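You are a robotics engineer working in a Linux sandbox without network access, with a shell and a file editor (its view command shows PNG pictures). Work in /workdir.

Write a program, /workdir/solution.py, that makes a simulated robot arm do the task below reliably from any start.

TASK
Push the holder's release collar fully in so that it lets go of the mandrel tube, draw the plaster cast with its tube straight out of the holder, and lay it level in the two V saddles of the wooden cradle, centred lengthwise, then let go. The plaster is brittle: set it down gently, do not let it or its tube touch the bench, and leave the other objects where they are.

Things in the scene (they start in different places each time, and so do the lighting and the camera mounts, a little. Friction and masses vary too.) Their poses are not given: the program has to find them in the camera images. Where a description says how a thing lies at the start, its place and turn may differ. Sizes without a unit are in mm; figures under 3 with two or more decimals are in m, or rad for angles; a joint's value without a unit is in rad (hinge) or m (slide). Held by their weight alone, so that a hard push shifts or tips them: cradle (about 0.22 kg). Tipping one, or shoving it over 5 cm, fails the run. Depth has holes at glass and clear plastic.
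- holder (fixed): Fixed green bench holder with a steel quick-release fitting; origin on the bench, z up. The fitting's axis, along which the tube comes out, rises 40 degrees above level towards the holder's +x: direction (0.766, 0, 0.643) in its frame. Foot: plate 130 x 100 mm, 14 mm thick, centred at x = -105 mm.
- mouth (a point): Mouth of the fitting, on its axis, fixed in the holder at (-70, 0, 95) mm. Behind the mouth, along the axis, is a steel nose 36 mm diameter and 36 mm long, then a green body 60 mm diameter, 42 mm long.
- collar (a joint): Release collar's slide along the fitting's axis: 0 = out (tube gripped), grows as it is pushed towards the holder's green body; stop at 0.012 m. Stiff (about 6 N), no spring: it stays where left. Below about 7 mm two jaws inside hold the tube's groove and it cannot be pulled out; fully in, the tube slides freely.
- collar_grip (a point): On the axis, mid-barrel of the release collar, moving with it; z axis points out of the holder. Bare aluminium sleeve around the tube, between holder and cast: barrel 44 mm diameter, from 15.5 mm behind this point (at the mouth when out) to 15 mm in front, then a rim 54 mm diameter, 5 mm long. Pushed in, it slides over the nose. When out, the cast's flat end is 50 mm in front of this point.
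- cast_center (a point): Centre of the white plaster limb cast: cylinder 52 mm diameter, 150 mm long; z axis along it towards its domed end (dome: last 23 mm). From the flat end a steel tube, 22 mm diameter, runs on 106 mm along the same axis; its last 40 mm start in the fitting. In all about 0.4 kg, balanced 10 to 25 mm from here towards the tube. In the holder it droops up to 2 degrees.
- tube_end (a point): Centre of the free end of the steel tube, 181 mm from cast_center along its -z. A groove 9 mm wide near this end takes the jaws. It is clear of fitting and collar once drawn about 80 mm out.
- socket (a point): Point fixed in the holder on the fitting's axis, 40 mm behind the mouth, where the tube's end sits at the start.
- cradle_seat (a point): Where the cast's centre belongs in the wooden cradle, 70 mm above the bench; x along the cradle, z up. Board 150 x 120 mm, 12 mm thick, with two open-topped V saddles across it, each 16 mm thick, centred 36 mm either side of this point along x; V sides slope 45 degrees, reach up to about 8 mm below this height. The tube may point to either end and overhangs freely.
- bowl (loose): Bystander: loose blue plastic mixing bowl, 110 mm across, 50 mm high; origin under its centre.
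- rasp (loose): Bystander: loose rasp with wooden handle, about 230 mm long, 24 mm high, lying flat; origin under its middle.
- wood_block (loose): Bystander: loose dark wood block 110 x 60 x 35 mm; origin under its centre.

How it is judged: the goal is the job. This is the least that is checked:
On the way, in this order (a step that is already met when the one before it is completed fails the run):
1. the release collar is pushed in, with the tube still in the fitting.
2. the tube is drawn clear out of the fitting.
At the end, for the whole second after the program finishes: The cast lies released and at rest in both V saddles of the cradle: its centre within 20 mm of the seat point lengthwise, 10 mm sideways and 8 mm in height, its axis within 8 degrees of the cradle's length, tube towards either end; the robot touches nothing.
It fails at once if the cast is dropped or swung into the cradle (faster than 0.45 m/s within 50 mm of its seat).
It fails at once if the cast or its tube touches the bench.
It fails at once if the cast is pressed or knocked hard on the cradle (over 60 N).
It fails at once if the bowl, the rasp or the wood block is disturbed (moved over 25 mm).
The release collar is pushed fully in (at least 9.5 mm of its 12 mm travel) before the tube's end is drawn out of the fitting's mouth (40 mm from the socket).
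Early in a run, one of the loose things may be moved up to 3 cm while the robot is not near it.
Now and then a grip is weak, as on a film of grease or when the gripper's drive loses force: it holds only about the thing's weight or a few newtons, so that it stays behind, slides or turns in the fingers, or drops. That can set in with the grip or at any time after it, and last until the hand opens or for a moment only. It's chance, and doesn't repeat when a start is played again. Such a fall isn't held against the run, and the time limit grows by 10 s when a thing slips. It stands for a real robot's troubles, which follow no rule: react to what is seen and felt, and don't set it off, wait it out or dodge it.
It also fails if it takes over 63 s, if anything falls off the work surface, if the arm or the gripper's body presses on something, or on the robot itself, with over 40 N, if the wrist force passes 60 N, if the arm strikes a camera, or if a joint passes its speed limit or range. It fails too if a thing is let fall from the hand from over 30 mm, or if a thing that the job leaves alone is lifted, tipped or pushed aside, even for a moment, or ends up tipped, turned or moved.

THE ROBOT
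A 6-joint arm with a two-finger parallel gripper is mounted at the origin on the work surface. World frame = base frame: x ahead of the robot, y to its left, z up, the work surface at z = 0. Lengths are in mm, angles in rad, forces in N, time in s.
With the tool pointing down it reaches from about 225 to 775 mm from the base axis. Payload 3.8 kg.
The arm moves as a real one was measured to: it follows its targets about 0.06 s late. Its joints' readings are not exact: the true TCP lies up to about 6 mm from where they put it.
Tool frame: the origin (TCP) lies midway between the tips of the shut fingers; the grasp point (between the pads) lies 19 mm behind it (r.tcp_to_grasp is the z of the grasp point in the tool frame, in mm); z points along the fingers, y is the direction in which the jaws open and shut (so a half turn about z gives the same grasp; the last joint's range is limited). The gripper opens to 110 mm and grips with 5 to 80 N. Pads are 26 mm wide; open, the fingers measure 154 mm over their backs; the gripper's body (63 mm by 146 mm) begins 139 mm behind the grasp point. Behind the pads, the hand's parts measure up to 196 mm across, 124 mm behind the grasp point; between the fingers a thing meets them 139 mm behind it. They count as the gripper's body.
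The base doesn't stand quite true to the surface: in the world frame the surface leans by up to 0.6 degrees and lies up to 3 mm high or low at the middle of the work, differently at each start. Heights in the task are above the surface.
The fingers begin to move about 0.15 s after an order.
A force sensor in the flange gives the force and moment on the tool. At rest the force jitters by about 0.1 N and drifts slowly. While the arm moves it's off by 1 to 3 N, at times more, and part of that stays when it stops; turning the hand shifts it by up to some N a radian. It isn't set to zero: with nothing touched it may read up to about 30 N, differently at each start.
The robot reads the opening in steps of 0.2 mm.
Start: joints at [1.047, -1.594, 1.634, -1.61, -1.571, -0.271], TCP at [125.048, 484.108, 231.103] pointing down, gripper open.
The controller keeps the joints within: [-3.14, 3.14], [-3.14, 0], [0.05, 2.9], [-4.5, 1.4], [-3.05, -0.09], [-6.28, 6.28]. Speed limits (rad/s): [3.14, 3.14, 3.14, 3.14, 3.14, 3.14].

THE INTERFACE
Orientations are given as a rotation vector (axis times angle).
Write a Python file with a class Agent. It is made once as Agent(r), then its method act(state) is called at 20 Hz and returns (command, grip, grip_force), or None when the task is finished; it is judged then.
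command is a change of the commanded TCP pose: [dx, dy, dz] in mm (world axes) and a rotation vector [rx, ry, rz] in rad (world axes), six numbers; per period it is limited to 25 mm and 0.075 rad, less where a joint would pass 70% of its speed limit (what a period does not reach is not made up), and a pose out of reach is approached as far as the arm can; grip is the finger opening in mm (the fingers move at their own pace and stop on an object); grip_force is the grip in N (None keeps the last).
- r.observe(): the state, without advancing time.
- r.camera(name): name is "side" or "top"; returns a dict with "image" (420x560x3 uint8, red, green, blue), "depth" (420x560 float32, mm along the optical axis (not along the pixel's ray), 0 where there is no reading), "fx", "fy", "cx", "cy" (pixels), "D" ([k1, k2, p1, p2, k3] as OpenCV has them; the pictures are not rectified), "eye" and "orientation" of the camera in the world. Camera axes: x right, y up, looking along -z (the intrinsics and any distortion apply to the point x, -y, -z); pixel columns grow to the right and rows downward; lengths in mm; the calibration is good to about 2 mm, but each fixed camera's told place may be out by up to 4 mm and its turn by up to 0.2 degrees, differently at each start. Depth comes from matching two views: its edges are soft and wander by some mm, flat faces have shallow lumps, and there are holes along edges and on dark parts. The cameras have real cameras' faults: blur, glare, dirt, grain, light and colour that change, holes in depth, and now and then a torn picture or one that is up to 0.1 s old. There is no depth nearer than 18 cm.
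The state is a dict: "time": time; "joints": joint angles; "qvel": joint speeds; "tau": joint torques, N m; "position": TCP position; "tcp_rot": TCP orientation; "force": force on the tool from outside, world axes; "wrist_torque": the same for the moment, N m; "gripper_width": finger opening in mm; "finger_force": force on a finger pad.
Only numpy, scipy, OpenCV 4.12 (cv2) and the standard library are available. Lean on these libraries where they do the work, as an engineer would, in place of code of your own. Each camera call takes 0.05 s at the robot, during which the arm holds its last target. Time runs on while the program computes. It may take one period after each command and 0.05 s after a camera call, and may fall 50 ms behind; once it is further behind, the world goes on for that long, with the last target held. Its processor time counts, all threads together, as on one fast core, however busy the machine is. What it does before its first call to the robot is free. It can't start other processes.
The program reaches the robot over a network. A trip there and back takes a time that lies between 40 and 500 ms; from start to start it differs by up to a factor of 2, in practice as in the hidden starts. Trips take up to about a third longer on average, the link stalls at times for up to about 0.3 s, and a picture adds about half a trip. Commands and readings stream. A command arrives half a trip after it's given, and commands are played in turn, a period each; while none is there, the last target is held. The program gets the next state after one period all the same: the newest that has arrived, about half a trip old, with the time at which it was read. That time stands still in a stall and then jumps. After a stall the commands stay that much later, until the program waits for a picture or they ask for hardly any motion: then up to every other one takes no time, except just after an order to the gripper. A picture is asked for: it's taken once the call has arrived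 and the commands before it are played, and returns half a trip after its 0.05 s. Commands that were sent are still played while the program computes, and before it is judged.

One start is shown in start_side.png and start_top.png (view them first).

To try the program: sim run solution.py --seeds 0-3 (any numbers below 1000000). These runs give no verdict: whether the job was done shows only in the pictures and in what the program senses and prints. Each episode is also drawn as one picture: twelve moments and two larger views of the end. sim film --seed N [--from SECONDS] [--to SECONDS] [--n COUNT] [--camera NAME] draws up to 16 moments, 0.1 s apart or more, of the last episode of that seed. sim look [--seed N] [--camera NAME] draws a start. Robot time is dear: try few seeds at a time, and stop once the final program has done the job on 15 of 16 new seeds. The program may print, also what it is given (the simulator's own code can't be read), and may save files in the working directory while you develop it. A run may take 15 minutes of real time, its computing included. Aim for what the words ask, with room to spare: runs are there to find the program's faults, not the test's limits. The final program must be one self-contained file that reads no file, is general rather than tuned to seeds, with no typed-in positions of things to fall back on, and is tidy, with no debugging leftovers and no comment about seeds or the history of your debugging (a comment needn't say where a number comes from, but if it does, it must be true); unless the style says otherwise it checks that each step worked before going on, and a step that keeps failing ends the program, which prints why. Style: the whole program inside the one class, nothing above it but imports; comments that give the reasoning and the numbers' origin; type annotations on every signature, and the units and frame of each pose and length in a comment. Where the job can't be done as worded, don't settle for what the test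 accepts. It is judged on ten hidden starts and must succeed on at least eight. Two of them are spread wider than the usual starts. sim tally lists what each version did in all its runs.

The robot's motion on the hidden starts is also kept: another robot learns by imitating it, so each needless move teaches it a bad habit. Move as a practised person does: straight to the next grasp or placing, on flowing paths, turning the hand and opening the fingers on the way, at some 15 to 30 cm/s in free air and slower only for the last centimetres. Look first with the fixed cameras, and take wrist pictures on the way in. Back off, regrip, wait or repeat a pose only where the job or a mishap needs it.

View /workdir/start_side.png

View /workdir/start_top.png

```bash
cd /workdir; ls -la; sim --help; sim run --help; sim look --help; sim film --help; nproc; python3 -V; python3 -c "import matplotlib"
```

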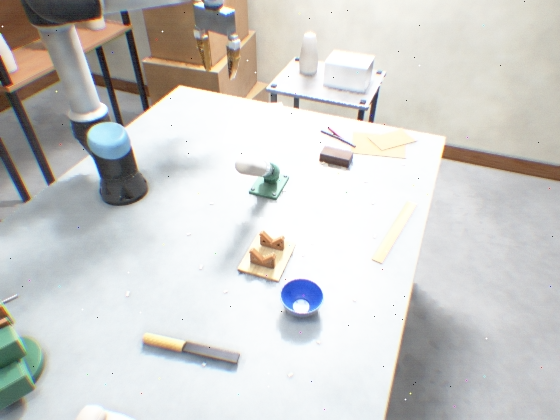

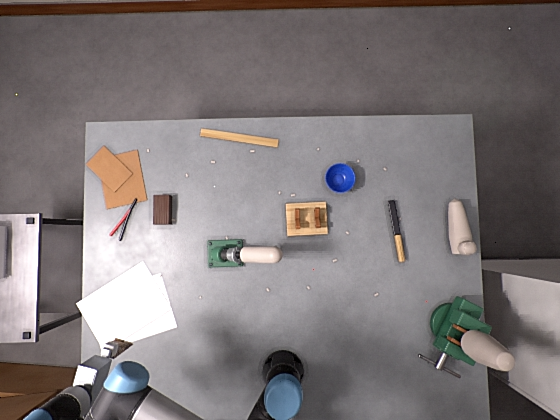

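```text
total 588
drwxr-xr-x  3 agent agent   4096 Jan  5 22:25 .
drwxr-xr-x 23 root  root    4096 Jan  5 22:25 ..
drwxr-xr-x  2 agent agent   4096 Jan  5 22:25 pics
-rw-r--r--  1 agent agent 275022 Jan  1  1970 start_side.png
-rw-r--r--  1 agent agent 308098 Jan  1  1970 start_top.png
usage: sim [-h] {run,look,film,tally} ...

positional arguments:
  {run,look,film,tally}

options:
  -h, --help            show this help message and exit
usage: sim run [-h] [--seeds SEEDS] [--film] program

positional arguments:
  program

options:
  -h, --help     show this help message and exit
  --seeds SEEDS
  --film
usage: sim look [-h] [--seed SEED] [--camera CAMERA]

options:
  -h, --help       show this help message and exit
  --seed SEED
  --camera CAMERA
usage: sim film [-h] [--seed SEED] [--from START] [--to STOP] [--n N]
                [--camera CAMERA]

options:
  -h, --help       show this help message and exit
  --seed SEED
  --from START
  --to STOP
  --n N
  --camera CAMERA
4
Python 3.13.15
Traceback (most recent call last):
  File "<string>", line 1, in <module>
    import matplotlib
ModuleNotFoundError: No module named 'matplotlib'
```

```bash
cd /workdir; mkdir -p data; cat > grab.py <<'E'
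import numpy as np, pickle, time, os
class Agent:
    def __init__(s,r): s.r=r
    def act(s,st):
        print(st, s.r.tcp_to_grasp, [a for a in dir(s.r) if a[0]!='_'])
        d={'state':st,'top':[],'side':[]}
        for i in range(3):
            for c in('top','side'):
                d[c].append(s.r.camera(c)); print(s.r.observe()['time'])
        print({k:v for k,v in d['top'][0].items() if k not in('image','depth')})
        print({k:v for k,v in d['side'][0].items() if k not in('image','depth')})
        n='data/g_%d.pkl'%(time.time()*1000); print(n)
        pickle.dump(d,open(n,'wb'))
        return None
E
time sim run grab.py --seeds 0-7; ls data pics
```

```text
seed 0: ran (3.05 s)
  peaks (forces smoothed over 0.04 s; joint_speed as a share of its limit): {'wrist_N': 0.02, 'joint_speed': 0.0}
  printed:
    {'time': 0.0, 'joints': array([ 1.046688, -1.594308,  1.633824, -1.610292, -1.5708  , -0.271332]), 'qvel': array([ 0.00172011, -0.00128129, -0.00327742, -0.00149423, -0.00334962,
           -0.00012088]), 'tau': array([ 3.01622434e-02, -2.37387922e+01, -2.45151923e+01, -2.81417308e+00,
           -9.78827570e-03,  1.31606101e-02]), 'position': array([125.04812214, 484.09626179, 231.09426213]), 'tcp_rot': array([ 1.92369477e+00, -2.48372570e+00,  1.74121033e-05]), 'force': array([ 2.58166973,  4.70859   , -7.87072473]), 'wrist_torque': array([ 0.20191173, -0.0259737 ,  0.0520977 ]), 'finger_force': 0.0, 'gripper_width': 110.515} -18.9 ['PlanningError', 'camera', 'observe', 'tcp_to_grasp']
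    0.2
    0.5417
    0.8417
    1.1083
    1.3833
    1.6583
    {'fx': 342.4925, 'fy': 342.09875, 'cx': 279.115, 'cy': 208.65125, 'D': array([-0.05472,  0.0615 ,  0.0004 ,  0.00075, -0.02051]), 'eye': array([ 486.31384873,  -18.56482651, 1267.7027663 ]), 'orientation': array([ 0.06273067, -0.05794763, -1.5760068 ])}
    {'fx': 437.675, 'fy': 437.675, 'cx': 276.96250000000003, 'cy': 208.625, 'D': array([0.069, 0.   , 0.   , 0.   , 0.   ]), 'eye': array([ 909.67200262, -880.75951582,  883.0356381 ]), 'orientation': array([0.88237881, 0.15755988, 0.35575081])}
    data/g_1799187949931.pkl
seed 1: ran (2.66 s)
  peaks (forces smoothed over 0.04 s; joint_speed as a share of its limit): {'wrist_N': 0.03, 'joint_speed': 0.0}
  printed:
    {'time': 0.0, 'joints': array([ 1.0467  , -1.594296,  1.6338  , -1.610304, -1.5708  , -0.271296]), 'qvel': array([-0.00066352,  0.00092575, -0.00331505, -0.00064003,  0.00421805,
            0.0029636 ]), 'tau': array([-2.09948401e-01, -2.33809456e+01, -2.45333948e+01, -2.83431991e+00,
            1.64345472e-02,  3.04716389e-02]), 'position': array([125.04905659, 484.10942921, 231.10148226]), 'tcp_rot': array([-1.92367270e+00,  2.48375877e+00, -3.16025160e-06]), 'force': array([ 0.63118468, -4.66949217, -2.03444709]), 'wrist_torque': array([ 0.01890792, -0.01230492,  0.05534344]), 'finger_force': 0.0, 'gripper_width': 110.515} -18.9 ['PlanningError', 'camera', 'observe', 'tcp_to_grasp']
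    0.1667
    0.4083
    0.625
    0.8583
    1.0917
    1.3083
    {'fx': 342.4925, 'fy': 342.09875, 'cx': 279.115, 'cy': 208.65125, 'D': array([-0.05472,  0.0615 ,  0.0004 ,  0.00075, -0.02051]), 'eye': array([ 4.81732414e+02, -9.84848868e-01,  1.28834708e+03]), 'orientation': array([ 0.0613749 , -0.06197068, -1.59013174])}
    {'fx': 437.675, 'fy': 437.675, 'cx': 276.96250000000003, 'cy': 208.625, 'D': array([0.069, 0.   , 0.   , 0.   , 0.   ]), 'eye': array([ 916.47037992, -860.80142213,  896.94295287]), 'orientation': array([0.86257881, 0.18209177, 0.31766993])}
    data/g_1799187949859.pkl
seed 2: ran (2.76 s)
  peaks (forces smoothed over 0.04 s; joint_speed as a share of its limit): {'wrist_N': 0.03, 'joint_speed': 0.0}
  printed:
    {'time': 0.0, 'joints': array([ 1.046724, -1.594296,  1.633812, -1.610292, -1.570812, -0.271284]), 'qvel': array([-0.00112544, -0.00138275,  0.00243952,  0.0011428 ,  0.00194763,
           -0.00345281]), 'tau': array([ 8.87611154e-02, -2.39030910e+01, -2.45079295e+01, -2.80927296e+00,
           -4.37650726e-03, -2.35204000e-02]), 'position': array([125.0367919 , 484.10312803, 231.09438204]), 'tcp_rot': array([ 1.92368264e+00, -2.48374083e+00,  3.48636258e-05]), 'force': array([-0.19529007, -1.63083586, -6.80252062]), 'wrist_torque': array([-0.02466187, -0.09659936,  0.02578114]), 'finger_force': 0.0, 'gripper_width': 110.515} -18.9 ['PlanningError', 'camera', 'observe', 'tcp_to_grasp']
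    0.2417
    0.475
    0.7083
    0.9417
    1.175
    1.4083
    {'fx': 342.4925, 'fy': 342.09875, 'cx': 279.115, 'cy': 208.65125, 'D': array([-0.05472,  0.0615 ,  0.0004 ,  0.00075, -0.02051]), 'eye': array([ 478.46807447,    7.26729778, 1290.15391223]), 'orientation': array([ 0.05016879, -0.07973994, -1.55409174])}
    {'fx': 437.675, 'fy': 437.675, 'cx': 276.96250000000003, 'cy': 208.625, 'D': array([0.069, 0.   , 0.   , 0.   , 0.   ]), 'eye': array([ 903.13861146, -864.96217553,  914.90949172]), 'orientation': array([0.84368602, 0.14523046, 0.35693258])}
    data/g_1799187949847.pkl
seed 3: ran (2.8 s)
  peaks (forces smoothed over 0.04 s; joint_speed as a share of its limit): {'wrist_N': 0.03, 'joint_speed': 0.0}
  printed:
    {'time': 0.0, 'joints': array([ 1.046712, -1.594296,  1.6338  , -1.610304, -1.570776, -0.271296]), 'qvel': array([-0.00193168,  0.00174616,  0.00043653,  0.00144261, -0.00088209,
           -0.00141348]), 'tau': array([ 2.87300770e-01, -2.39748904e+01, -2.45136564e+01, -2.77108188e+00,
            3.51691727e-02, -4.65289107e-03]), 'position': array([125.03615547, 484.11502881, 231.10148233]), 'tcp_rot': array([ 1.92368791e+00, -2.48374763e+00, -3.17407546e-05]), 'force': array([2.27740531, 0.11476813, 0.45473455]), 'wrist_torque': array([-0.0123819 , -0.02554384,  0.02441637]), 'finger_force': 0.0, 'gripper_width': 110.515} -18.9 ['PlanningError', 'camera', 'observe', 'tcp_to_grasp']
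    0.175
    0.45
    0.6917
    0.9333
    1.1833
    1.4167
    {'fx': 342.4925, 'fy': 342.09875, 'cx': 279.115, 'cy': 208.65125, 'D': array([-0.05472,  0.0615 ,  0.0004 ,  0.00075, -0.02051]), 'eye': array([ 481.19158044,   -4.41709205, 1288.98957359]), 'orientation': array([ 0.05890464, -0.03798158, -1.54717876])}
    {'fx': 437.675, 'fy': 437.675, 'cx': 276.96250000000003, 'cy': 208.625, 'D': array([0.069, 0.   , 0.   , 0.   , 0.   ]), 'eye': array([ 880.33372924, -856.43842607,  883.39326811]), 'orientation': array([0.86860175, 0.15039764, 0.36065933])}
    data/g_1799187949953.pkl
seed 4: ran (3.61 s)
  peaks (forces smoothed over 0.04 s; joint_speed as a share of its limit): {'wrist_N': 0.04, 'joint_speed': 0.0}
  printed:
    {'time': 0.0, 'joints': array([ 1.0467  , -1.594296,  1.633812, -1.610292, -1.570788, -0.271296]), 'qvel': array([-0.00062532,  0.00081237, -0.00066145, -0.00169565, -0.00092657,
            0.00073838]), 'tau': array([-1.58492379e-01, -2.34429726e+01, -2.45576482e+01, -2.82641153e+00,
           -3.93810258e-02, -1.78419566e-02]), 'position': array([125.04131859, 484.10422614, 231.09438201]), 'tcp_rot': array([ 1.92366218e+00, -2.48374519e+00, -3.76900954e-08]), 'force': array([-5.80848964, -0.59854319, -1.69218128]), 'wrist_torque': array([-0.03436474,  0.16640675,  0.08050126]), 'finger_force': 0.0, 'gripper_width': 110.515} -18.9 ['PlanningError', 'camera', 'observe', 'tcp_to_grasp']
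    0.2833
    0.675
    1.0167
    1.4
    1.8083
    2.1917
    {'fx': 342.4925, 'fy': 342.09875, 'cx': 279.115, 'cy': 208.65125, 'D': array([-0.05472,  0.0615 ,  0.0004 ,  0.00075, -0.02051]), 'eye': array([ 479.31324602,  -12.22042739, 1295.53405167]), 'orientation': array([ 0.07672486, -0.05558788, -1.55703115])}
    {'fx': 437.675, 'fy': 437.675, 'cx': 276.96250000000003, 'cy': 208.625, 'D': array([0.069, 0.   , 0.   , 0.   , 0.   ]), 'eye': array([ 930.14019565, -886.13215312,  916.38152729]), 'orientation': array([0.87135968, 0.1853401 , 0.38277719])}
    data/g_1799187960109.pkl
seed 5: ran (2.92 s)
  peaks (forces smoothed over 0.04 s; joint_speed as a share of its limit): {'wrist_N': 0.04, 'joint_speed': 0.0}
  printed:
    {'time': 0.0, 'joints': array([ 1.046712, -1.594308,  1.6338  , -1.610316, -1.570788, -0.27132 ]), 'qvel': array([ 0.00089818,  0.00410654, -0.00206922, -0.00332401,  0.00136451,
           -0.00036226]), 'tau': array([ 3.52862187e-02, -2.40073451e+01, -2.45465114e+01, -2.77985445e+00,
           -4.89165155e-02,  1.52310677e-02]), 'position': array([125.04134191, 484.1158176 , 231.10846286]), 'tcp_rot': array([-1.92370658e+00,  2.48371017e+00,  2.85424756e-05]), 'force': array([ 0.97207572, -5.49989225, -1.11350918]), 'wrist_torque': array([-0.36993624, -0.02327526, -0.222841  ]), 'finger_force': 0.0, 'gripper_width': 110.515} -18.9 ['PlanningError', 'camera', 'observe', 'tcp_to_grasp']
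    0.1167
    0.525
    0.7667
    1.025
    1.3
    1.5417
    {'fx': 342.4925, 'fy': 342.09875, 'cx': 279.115, 'cy': 208.65125, 'D': array([-0.05472,  0.0615 ,  0.0004 ,  0.00075, -0.02051]), 'eye': array([ 4.80214010e+02, -1.82668787e-01,  1.27829312e+03]), 'orientation': array([ 0.0487279 , -0.06366509, -1.58457881])}
    {'fx': 437.675, 'fy': 437.675, 'cx': 276.96250000000003, 'cy': 208.625, 'D': array([0.069, 0.   , 0.   , 0.   , 0.   ]), 'eye': array([ 893.32326574, -872.13797322,  895.43902642]), 'orientation': array([0.87939884, 0.17139886, 0.31994802])}
    data/g_1799187959484.pkl
seed 6: ran (3.23 s)
  peaks (forces smoothed over 0.04 s; joint_speed as a share of its limit): {'wrist_N': 0.03, 'joint_speed': 0.0}
  printed:
    {'time': 0.0, 'joints': array([ 1.046688, -1.594308,  1.6338  , -1.610304, -1.570812, -0.271284]), 'qvel': array([-0.00185481,  0.00328744,  0.00027002, -0.00195194, -0.00083591,
            0.00086287]), 'tau': array([-1.96379959e-01, -2.35489966e+01, -2.45422422e+01, -2.78889068e+00,
            1.39049451e-02,  1.45582661e-02]), 'position': array([125.05800276, 484.10517142, 231.1072628 ]), 'tcp_rot': array([-1.92363332e+00,  2.48376949e+00, -1.34844158e-05]), 'force': array([-2.35325594,  6.34637408,  0.68551863]), 'wrist_torque': array([ 0.20899971,  0.07372323, -0.06140466]), 'finger_force': 0.0, 'gripper_width': 110.515} -18.9 ['PlanningError', 'camera', 'observe', 'tcp_to_grasp']
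    0.175
    0.5417
    0.8333
    1.2583
    1.5667
    1.8417
    {'fx': 342.4925, 'fy': 342.09875, 'cx': 279.115, 'cy': 208.65125, 'D': array([-0.05472,  0.0615 ,  0.0004 ,  0.00075, -0.02051]), 'eye': array([ 517.1620153 ,  -17.9214758 , 1282.81996063]), 'orientation': array([ 0.04185988, -0.04083172, -1.55846091])}
    {'fx': 437.675, 'fy': 437.675, 'cx': 276.96250000000003, 'cy': 208.625, 'D': array([0.069, 0.   , 0.   , 0.   , 0.   ]), 'eye': array([ 916.88265323, -878.70513059,  895.39541299]), 'orientation': array([0.88797844, 0.16605211, 0.38617174])}
    data/g_1799187959362.pkl
seed 7: ran (3.64 s)
  peaks (forces smoothed over 0.04 s; joint_speed as a share of its limit): {'wrist_N': 0.04, 'joint_speed': 0.0}
  printed:
    {'time': 0.0, 'joints': array([ 1.046688, -1.594296,  1.6338  , -1.610328, -1.570788, -0.271308]), 'qvel': array([-0.00152888,  0.00011998, -0.00014008,  0.00074848,  0.00243827,
           -0.0021532 ]), 'tau': array([ 1.70461121e-01, -2.40000595e+01, -2.45270613e+01, -2.72752309e+00,
           -2.42148750e-02, -4.55385955e-02]), 'position': array([125.05541924, 484.11706986, 231.1038824 ]), 'tcp_rot': array([-1.92366187e+00,  2.48374479e+00,  2.85422638e-05]), 'force': array([ 1.34964008, -4.44207634,  0.46173873]), 'wrist_torque': array([-0.09509053, -0.03779658, -0.01962843]), 'finger_force': 0.0, 'gripper_width': 110.515} -18.9 ['PlanningError', 'camera', 'observe', 'tcp_to_grasp']
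    0.275
    0.675
    1.0333
    1.5167
    1.8917
    2.2417
    {'fx': 342.4925, 'fy': 342.09875, 'cx': 279.115, 'cy': 208.65125, 'D': array([-0.05472,  0.0615 ,  0.0004 ,  0.00075, -0.02051]), 'eye': array([ 462.40428048,  -20.38787779, 1272.05909894]), 'orientation': array([ 0.09071143, -0.05403006, -1.54154711])}
    {'fx': 437.675, 'fy': 437.675, 'cx': 276.96250000000003, 'cy': 208.625, 'D': array([0.069, 0.   , 0.   , 0.   , 0.   ]), 'eye': array([ 887.34223892, -888.53365826,  900.26733489]), 'orientation': array([0.86908971, 0.16703326, 0.31673325])}
    data/g_1799187959977.pkl
8 run
data:
g_1799187949847.pkl
g_1799187949859.pkl
g_1799187949931.pkl
g_1799187949953.pkl
g_1799187959362.pkl
g_1799187959484.pkl
g_1799187959977.pkl
g_1799187960109.pkl

pics:

real	0m19.503s
user	0m0.032s
sys	0m0.000s
```

```bash
cd /workdir; cd data; i=0; for n in 49931 49859 49847 49953 60109 59484 59362 59977; do mv g_17991879$n.pkl s$i.pkl; i=$((i+1)); done; cd ..; ls . data pics
cat > v.py <<'E'
import pickle,cv2,numpy as np
T=[];S=[]
for i in range(8):
    d=pickle.load(open(f'data/s{i}.pkl','rb'))
    T.append(d['top'][0]['image'][80:400,50:520,::-1]);S.append(d['side'][0]['image'][80:400,50:520,::-1])
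cv2.imwrite('pics/t.png',np.vstack([np.hstack(T[:4]),np.hstack(S[:4]),np.hstack(T[4:]),np.hstack(S[4:])]))
E
python3 v.py
```

View /workdir/pics/t.png

```text
.:
data
grab.py
pics
start_side.png
start_top.png

data:
s0.pkl
s1.pkl
s2.pkl
s3.pkl
s4.pkl
s5.pkl
s6.pkl
s7.pkl

pics:
```

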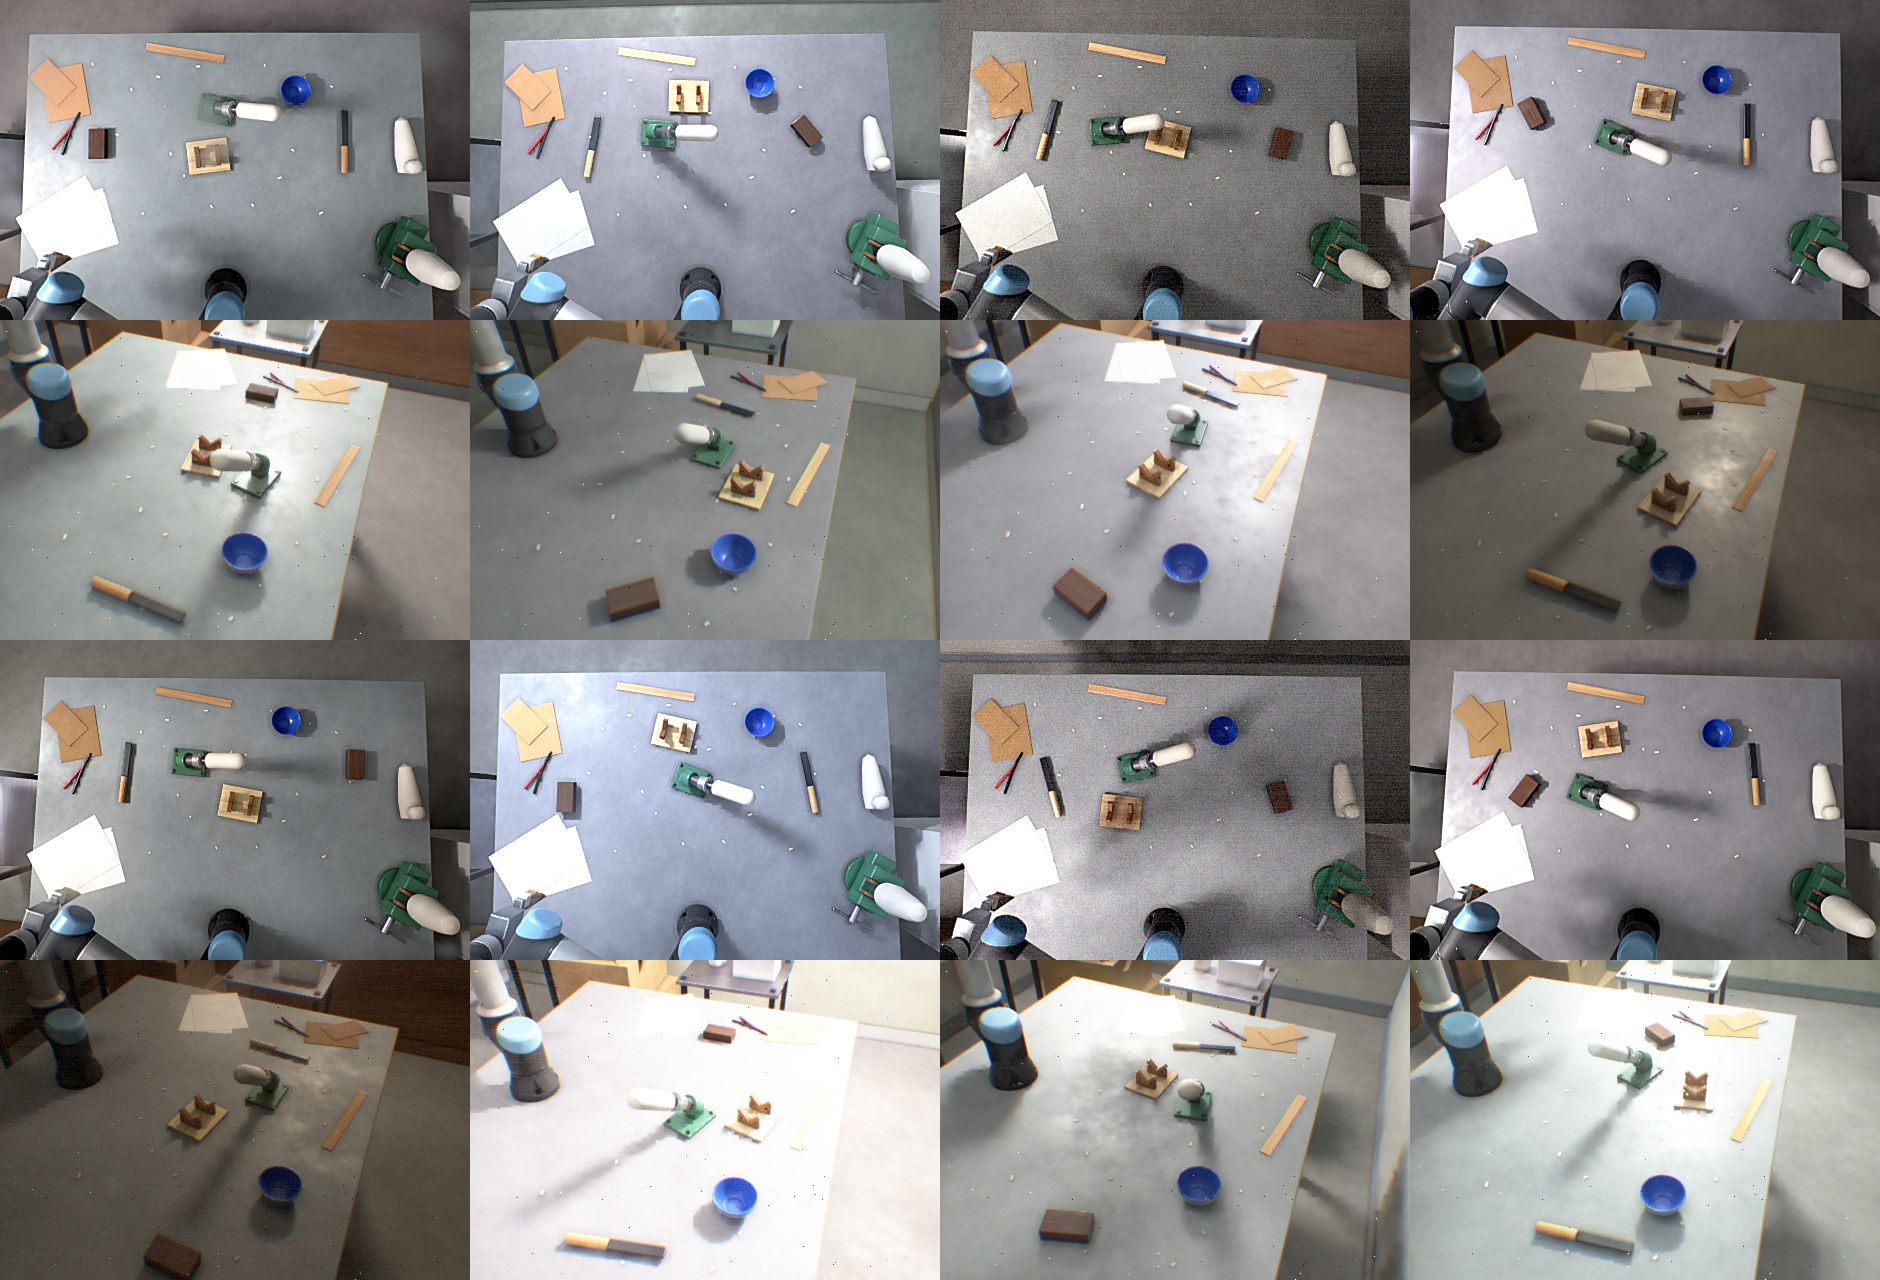

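```bash
cd /workdir; cat > com.py <<'E'
import pickle,cv2,numpy as np
from scipy.spatial.transform import Rotation as R
def load(i): return pickle.load(open(f'data/s{i}.pkl','rb'))
def cloud(c):
    v,u=np.mgrid[:420,:560]
    K=np.array([[c['fx'],0,c['cx']],[0,c['fy'],c['cy']],[0,0,1]])
    n=cv2.undistortPoints(np.stack([u,v],-1).reshape(-1,1,2).astype(np.float32),K,c['D']).reshape(420,560,2)
    d=c['depth']
    p=np.stack([n[...,0]*d,-n[...,1]*d,-d],-1)@R.from_rotvec(c['orientation']).as_matrix().T+c['eye']
    p[d==0]=np.nan
    return p
def plane(p):
    q=p.reshape(-1,3); q=q[(q[:,0]>200)&(q[:,0]<780)&(abs(q[:,1])<400)&(abs(q[:,2])<25)]
    A=np.c_[q[:,:2]-[500,0],np.ones(len(q))];k=np.ones(len(q),bool)
    for _ in range(5):
        w=np.linalg.lstsq(A[k],q[k,2],rcond=None)[0]; r=q[:,2]-A@w; s=1.48*np.median(abs(r)); k=abs(r)<2.5*s
    return w,s
def proj(c,P):
    q=(np.atleast_2d(P)-c['eye'])@R.from_rotvec(c['orientation']).as_matrix()*[1,-1,-1]
    K=np.array([[c['fx'],0,c['cx']],[0,c['fy'],c['cy']],[0,0,1]])
    return cv2.projectPoints(q,np.zeros(3),np.zeros(3),K,c['D'])[0][:,0]
E
cat > v.py <<'E'
from com import *
rows=[]
for i in range(8):
    d=load(i);row=[]
    for n in('top','side'):
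        for c in d[n][:2]:
            p=cloud(c);w,s=plane(p);print(i,n,np.round(np.degrees(w[:2]),2),round(w[2],1),round(s,2))
        print('  temporal',np.median(abs(d[n][0]['depth']-d[n][1]['depth'])[150:300,200:350]))
        h=p[...,2]-((p[...,0]-500)*w[0]+p[...,1]*w[1]+w[2])
        im=cv2.applyColorMap(np.uint8(np.clip(np.sqrt(np.clip(np.nan_to_num(h)+10,0,None)/280)*255,0,255)),cv2.COLORMAP_TURBO);im[np.isnan(h)]=0
        sl=np.s_[130:290,190:350] if n=='top' else np.s_[140:300,200:360]
        row+=[cv2.resize(x[sl],None,fx=3,fy=3,interpolation=0) for x in(c['image'][...,::-1],im)]
    rows.append(np.hstack(row))
cv2.imwrite('pics/t.png',np.vstack([rows[0],rows[2],rows[5]]))
E
python3 v.py
```

View /workdir/pics/t.png

```text
0 top [-0.01  0.4 ] 0.8 4.24
0 top [-0.02  0.38] 0.8 4.25
  temporal 3.713562
0 side [-0.21  0.4 ] 5.7 2.69
0 side [-0.13  0.46] 5.8 2.73
  temporal 3.5414429
1 top [-0.41  0.21] -0.3 4.46
1 top [-0.47  0.22] -0.4 4.43
  temporal 3.8555298
1 side [-0.62 -0.03] 0.1 2.86
1 side [-0.6  -0.05] -0.1 2.88
  temporal 3.5778809
2 top [0.3  0.42] 2.9 4.34
2 top [0.28 0.43] 2.8 4.37
  temporal 3.796753
2 side [0.31 0.41] -0.5 2.98
2 side [0.32 0.44] -0.7 3.02
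  temporal 3.5020752
3 top [0.7  0.05] -5.3 4.58
3 top [0.69 0.06] -5.4 4.62
  temporal 3.9020996
3 side [ 0.61 -0.07] -8.9 3.0
3 side [ 0.62 -0.07] -9.1 3.06
  temporal 3.4803467
4 top [-0.36 -0.16] 2.4 4.47
4 top [-0.37 -0.15] 2.4 4.48
  temporal 3.8967285
4 side [-0.42  0.04] 4.2 2.85
4 side [-0.44  0.03] 4.2 2.86
  temporal 3.613037
5 top [0.04 0.51] -2.9 4.36
5 top [0.04 0.5 ] -3.0 4.33
  temporal 3.807251
5 side [0.06 0.58] -1.5 2.75
5 side [0.03 0.51] -1.6 2.85
  temporal 3.6104736
6 top [-0.34 -0.08] 1.0 4.39
6 top [-0.36 -0.12] 1.1 4.38
  temporal 3.8113403
6 side [-0.26  0.1 ] -1.1 2.82
6 side [-0.37  0.08] -1.0 2.93
  temporal 3.5870361
7 top [0.42 0.44] -2.1 4.24
7 top [0.47 0.4 ] -2.1 4.29
  temporal 3.7228394
7 side [0.26 0.39] 0.0 2.86
7 side [0.26 0.41] -0.0 2.81
  temporal 3.6096191
```

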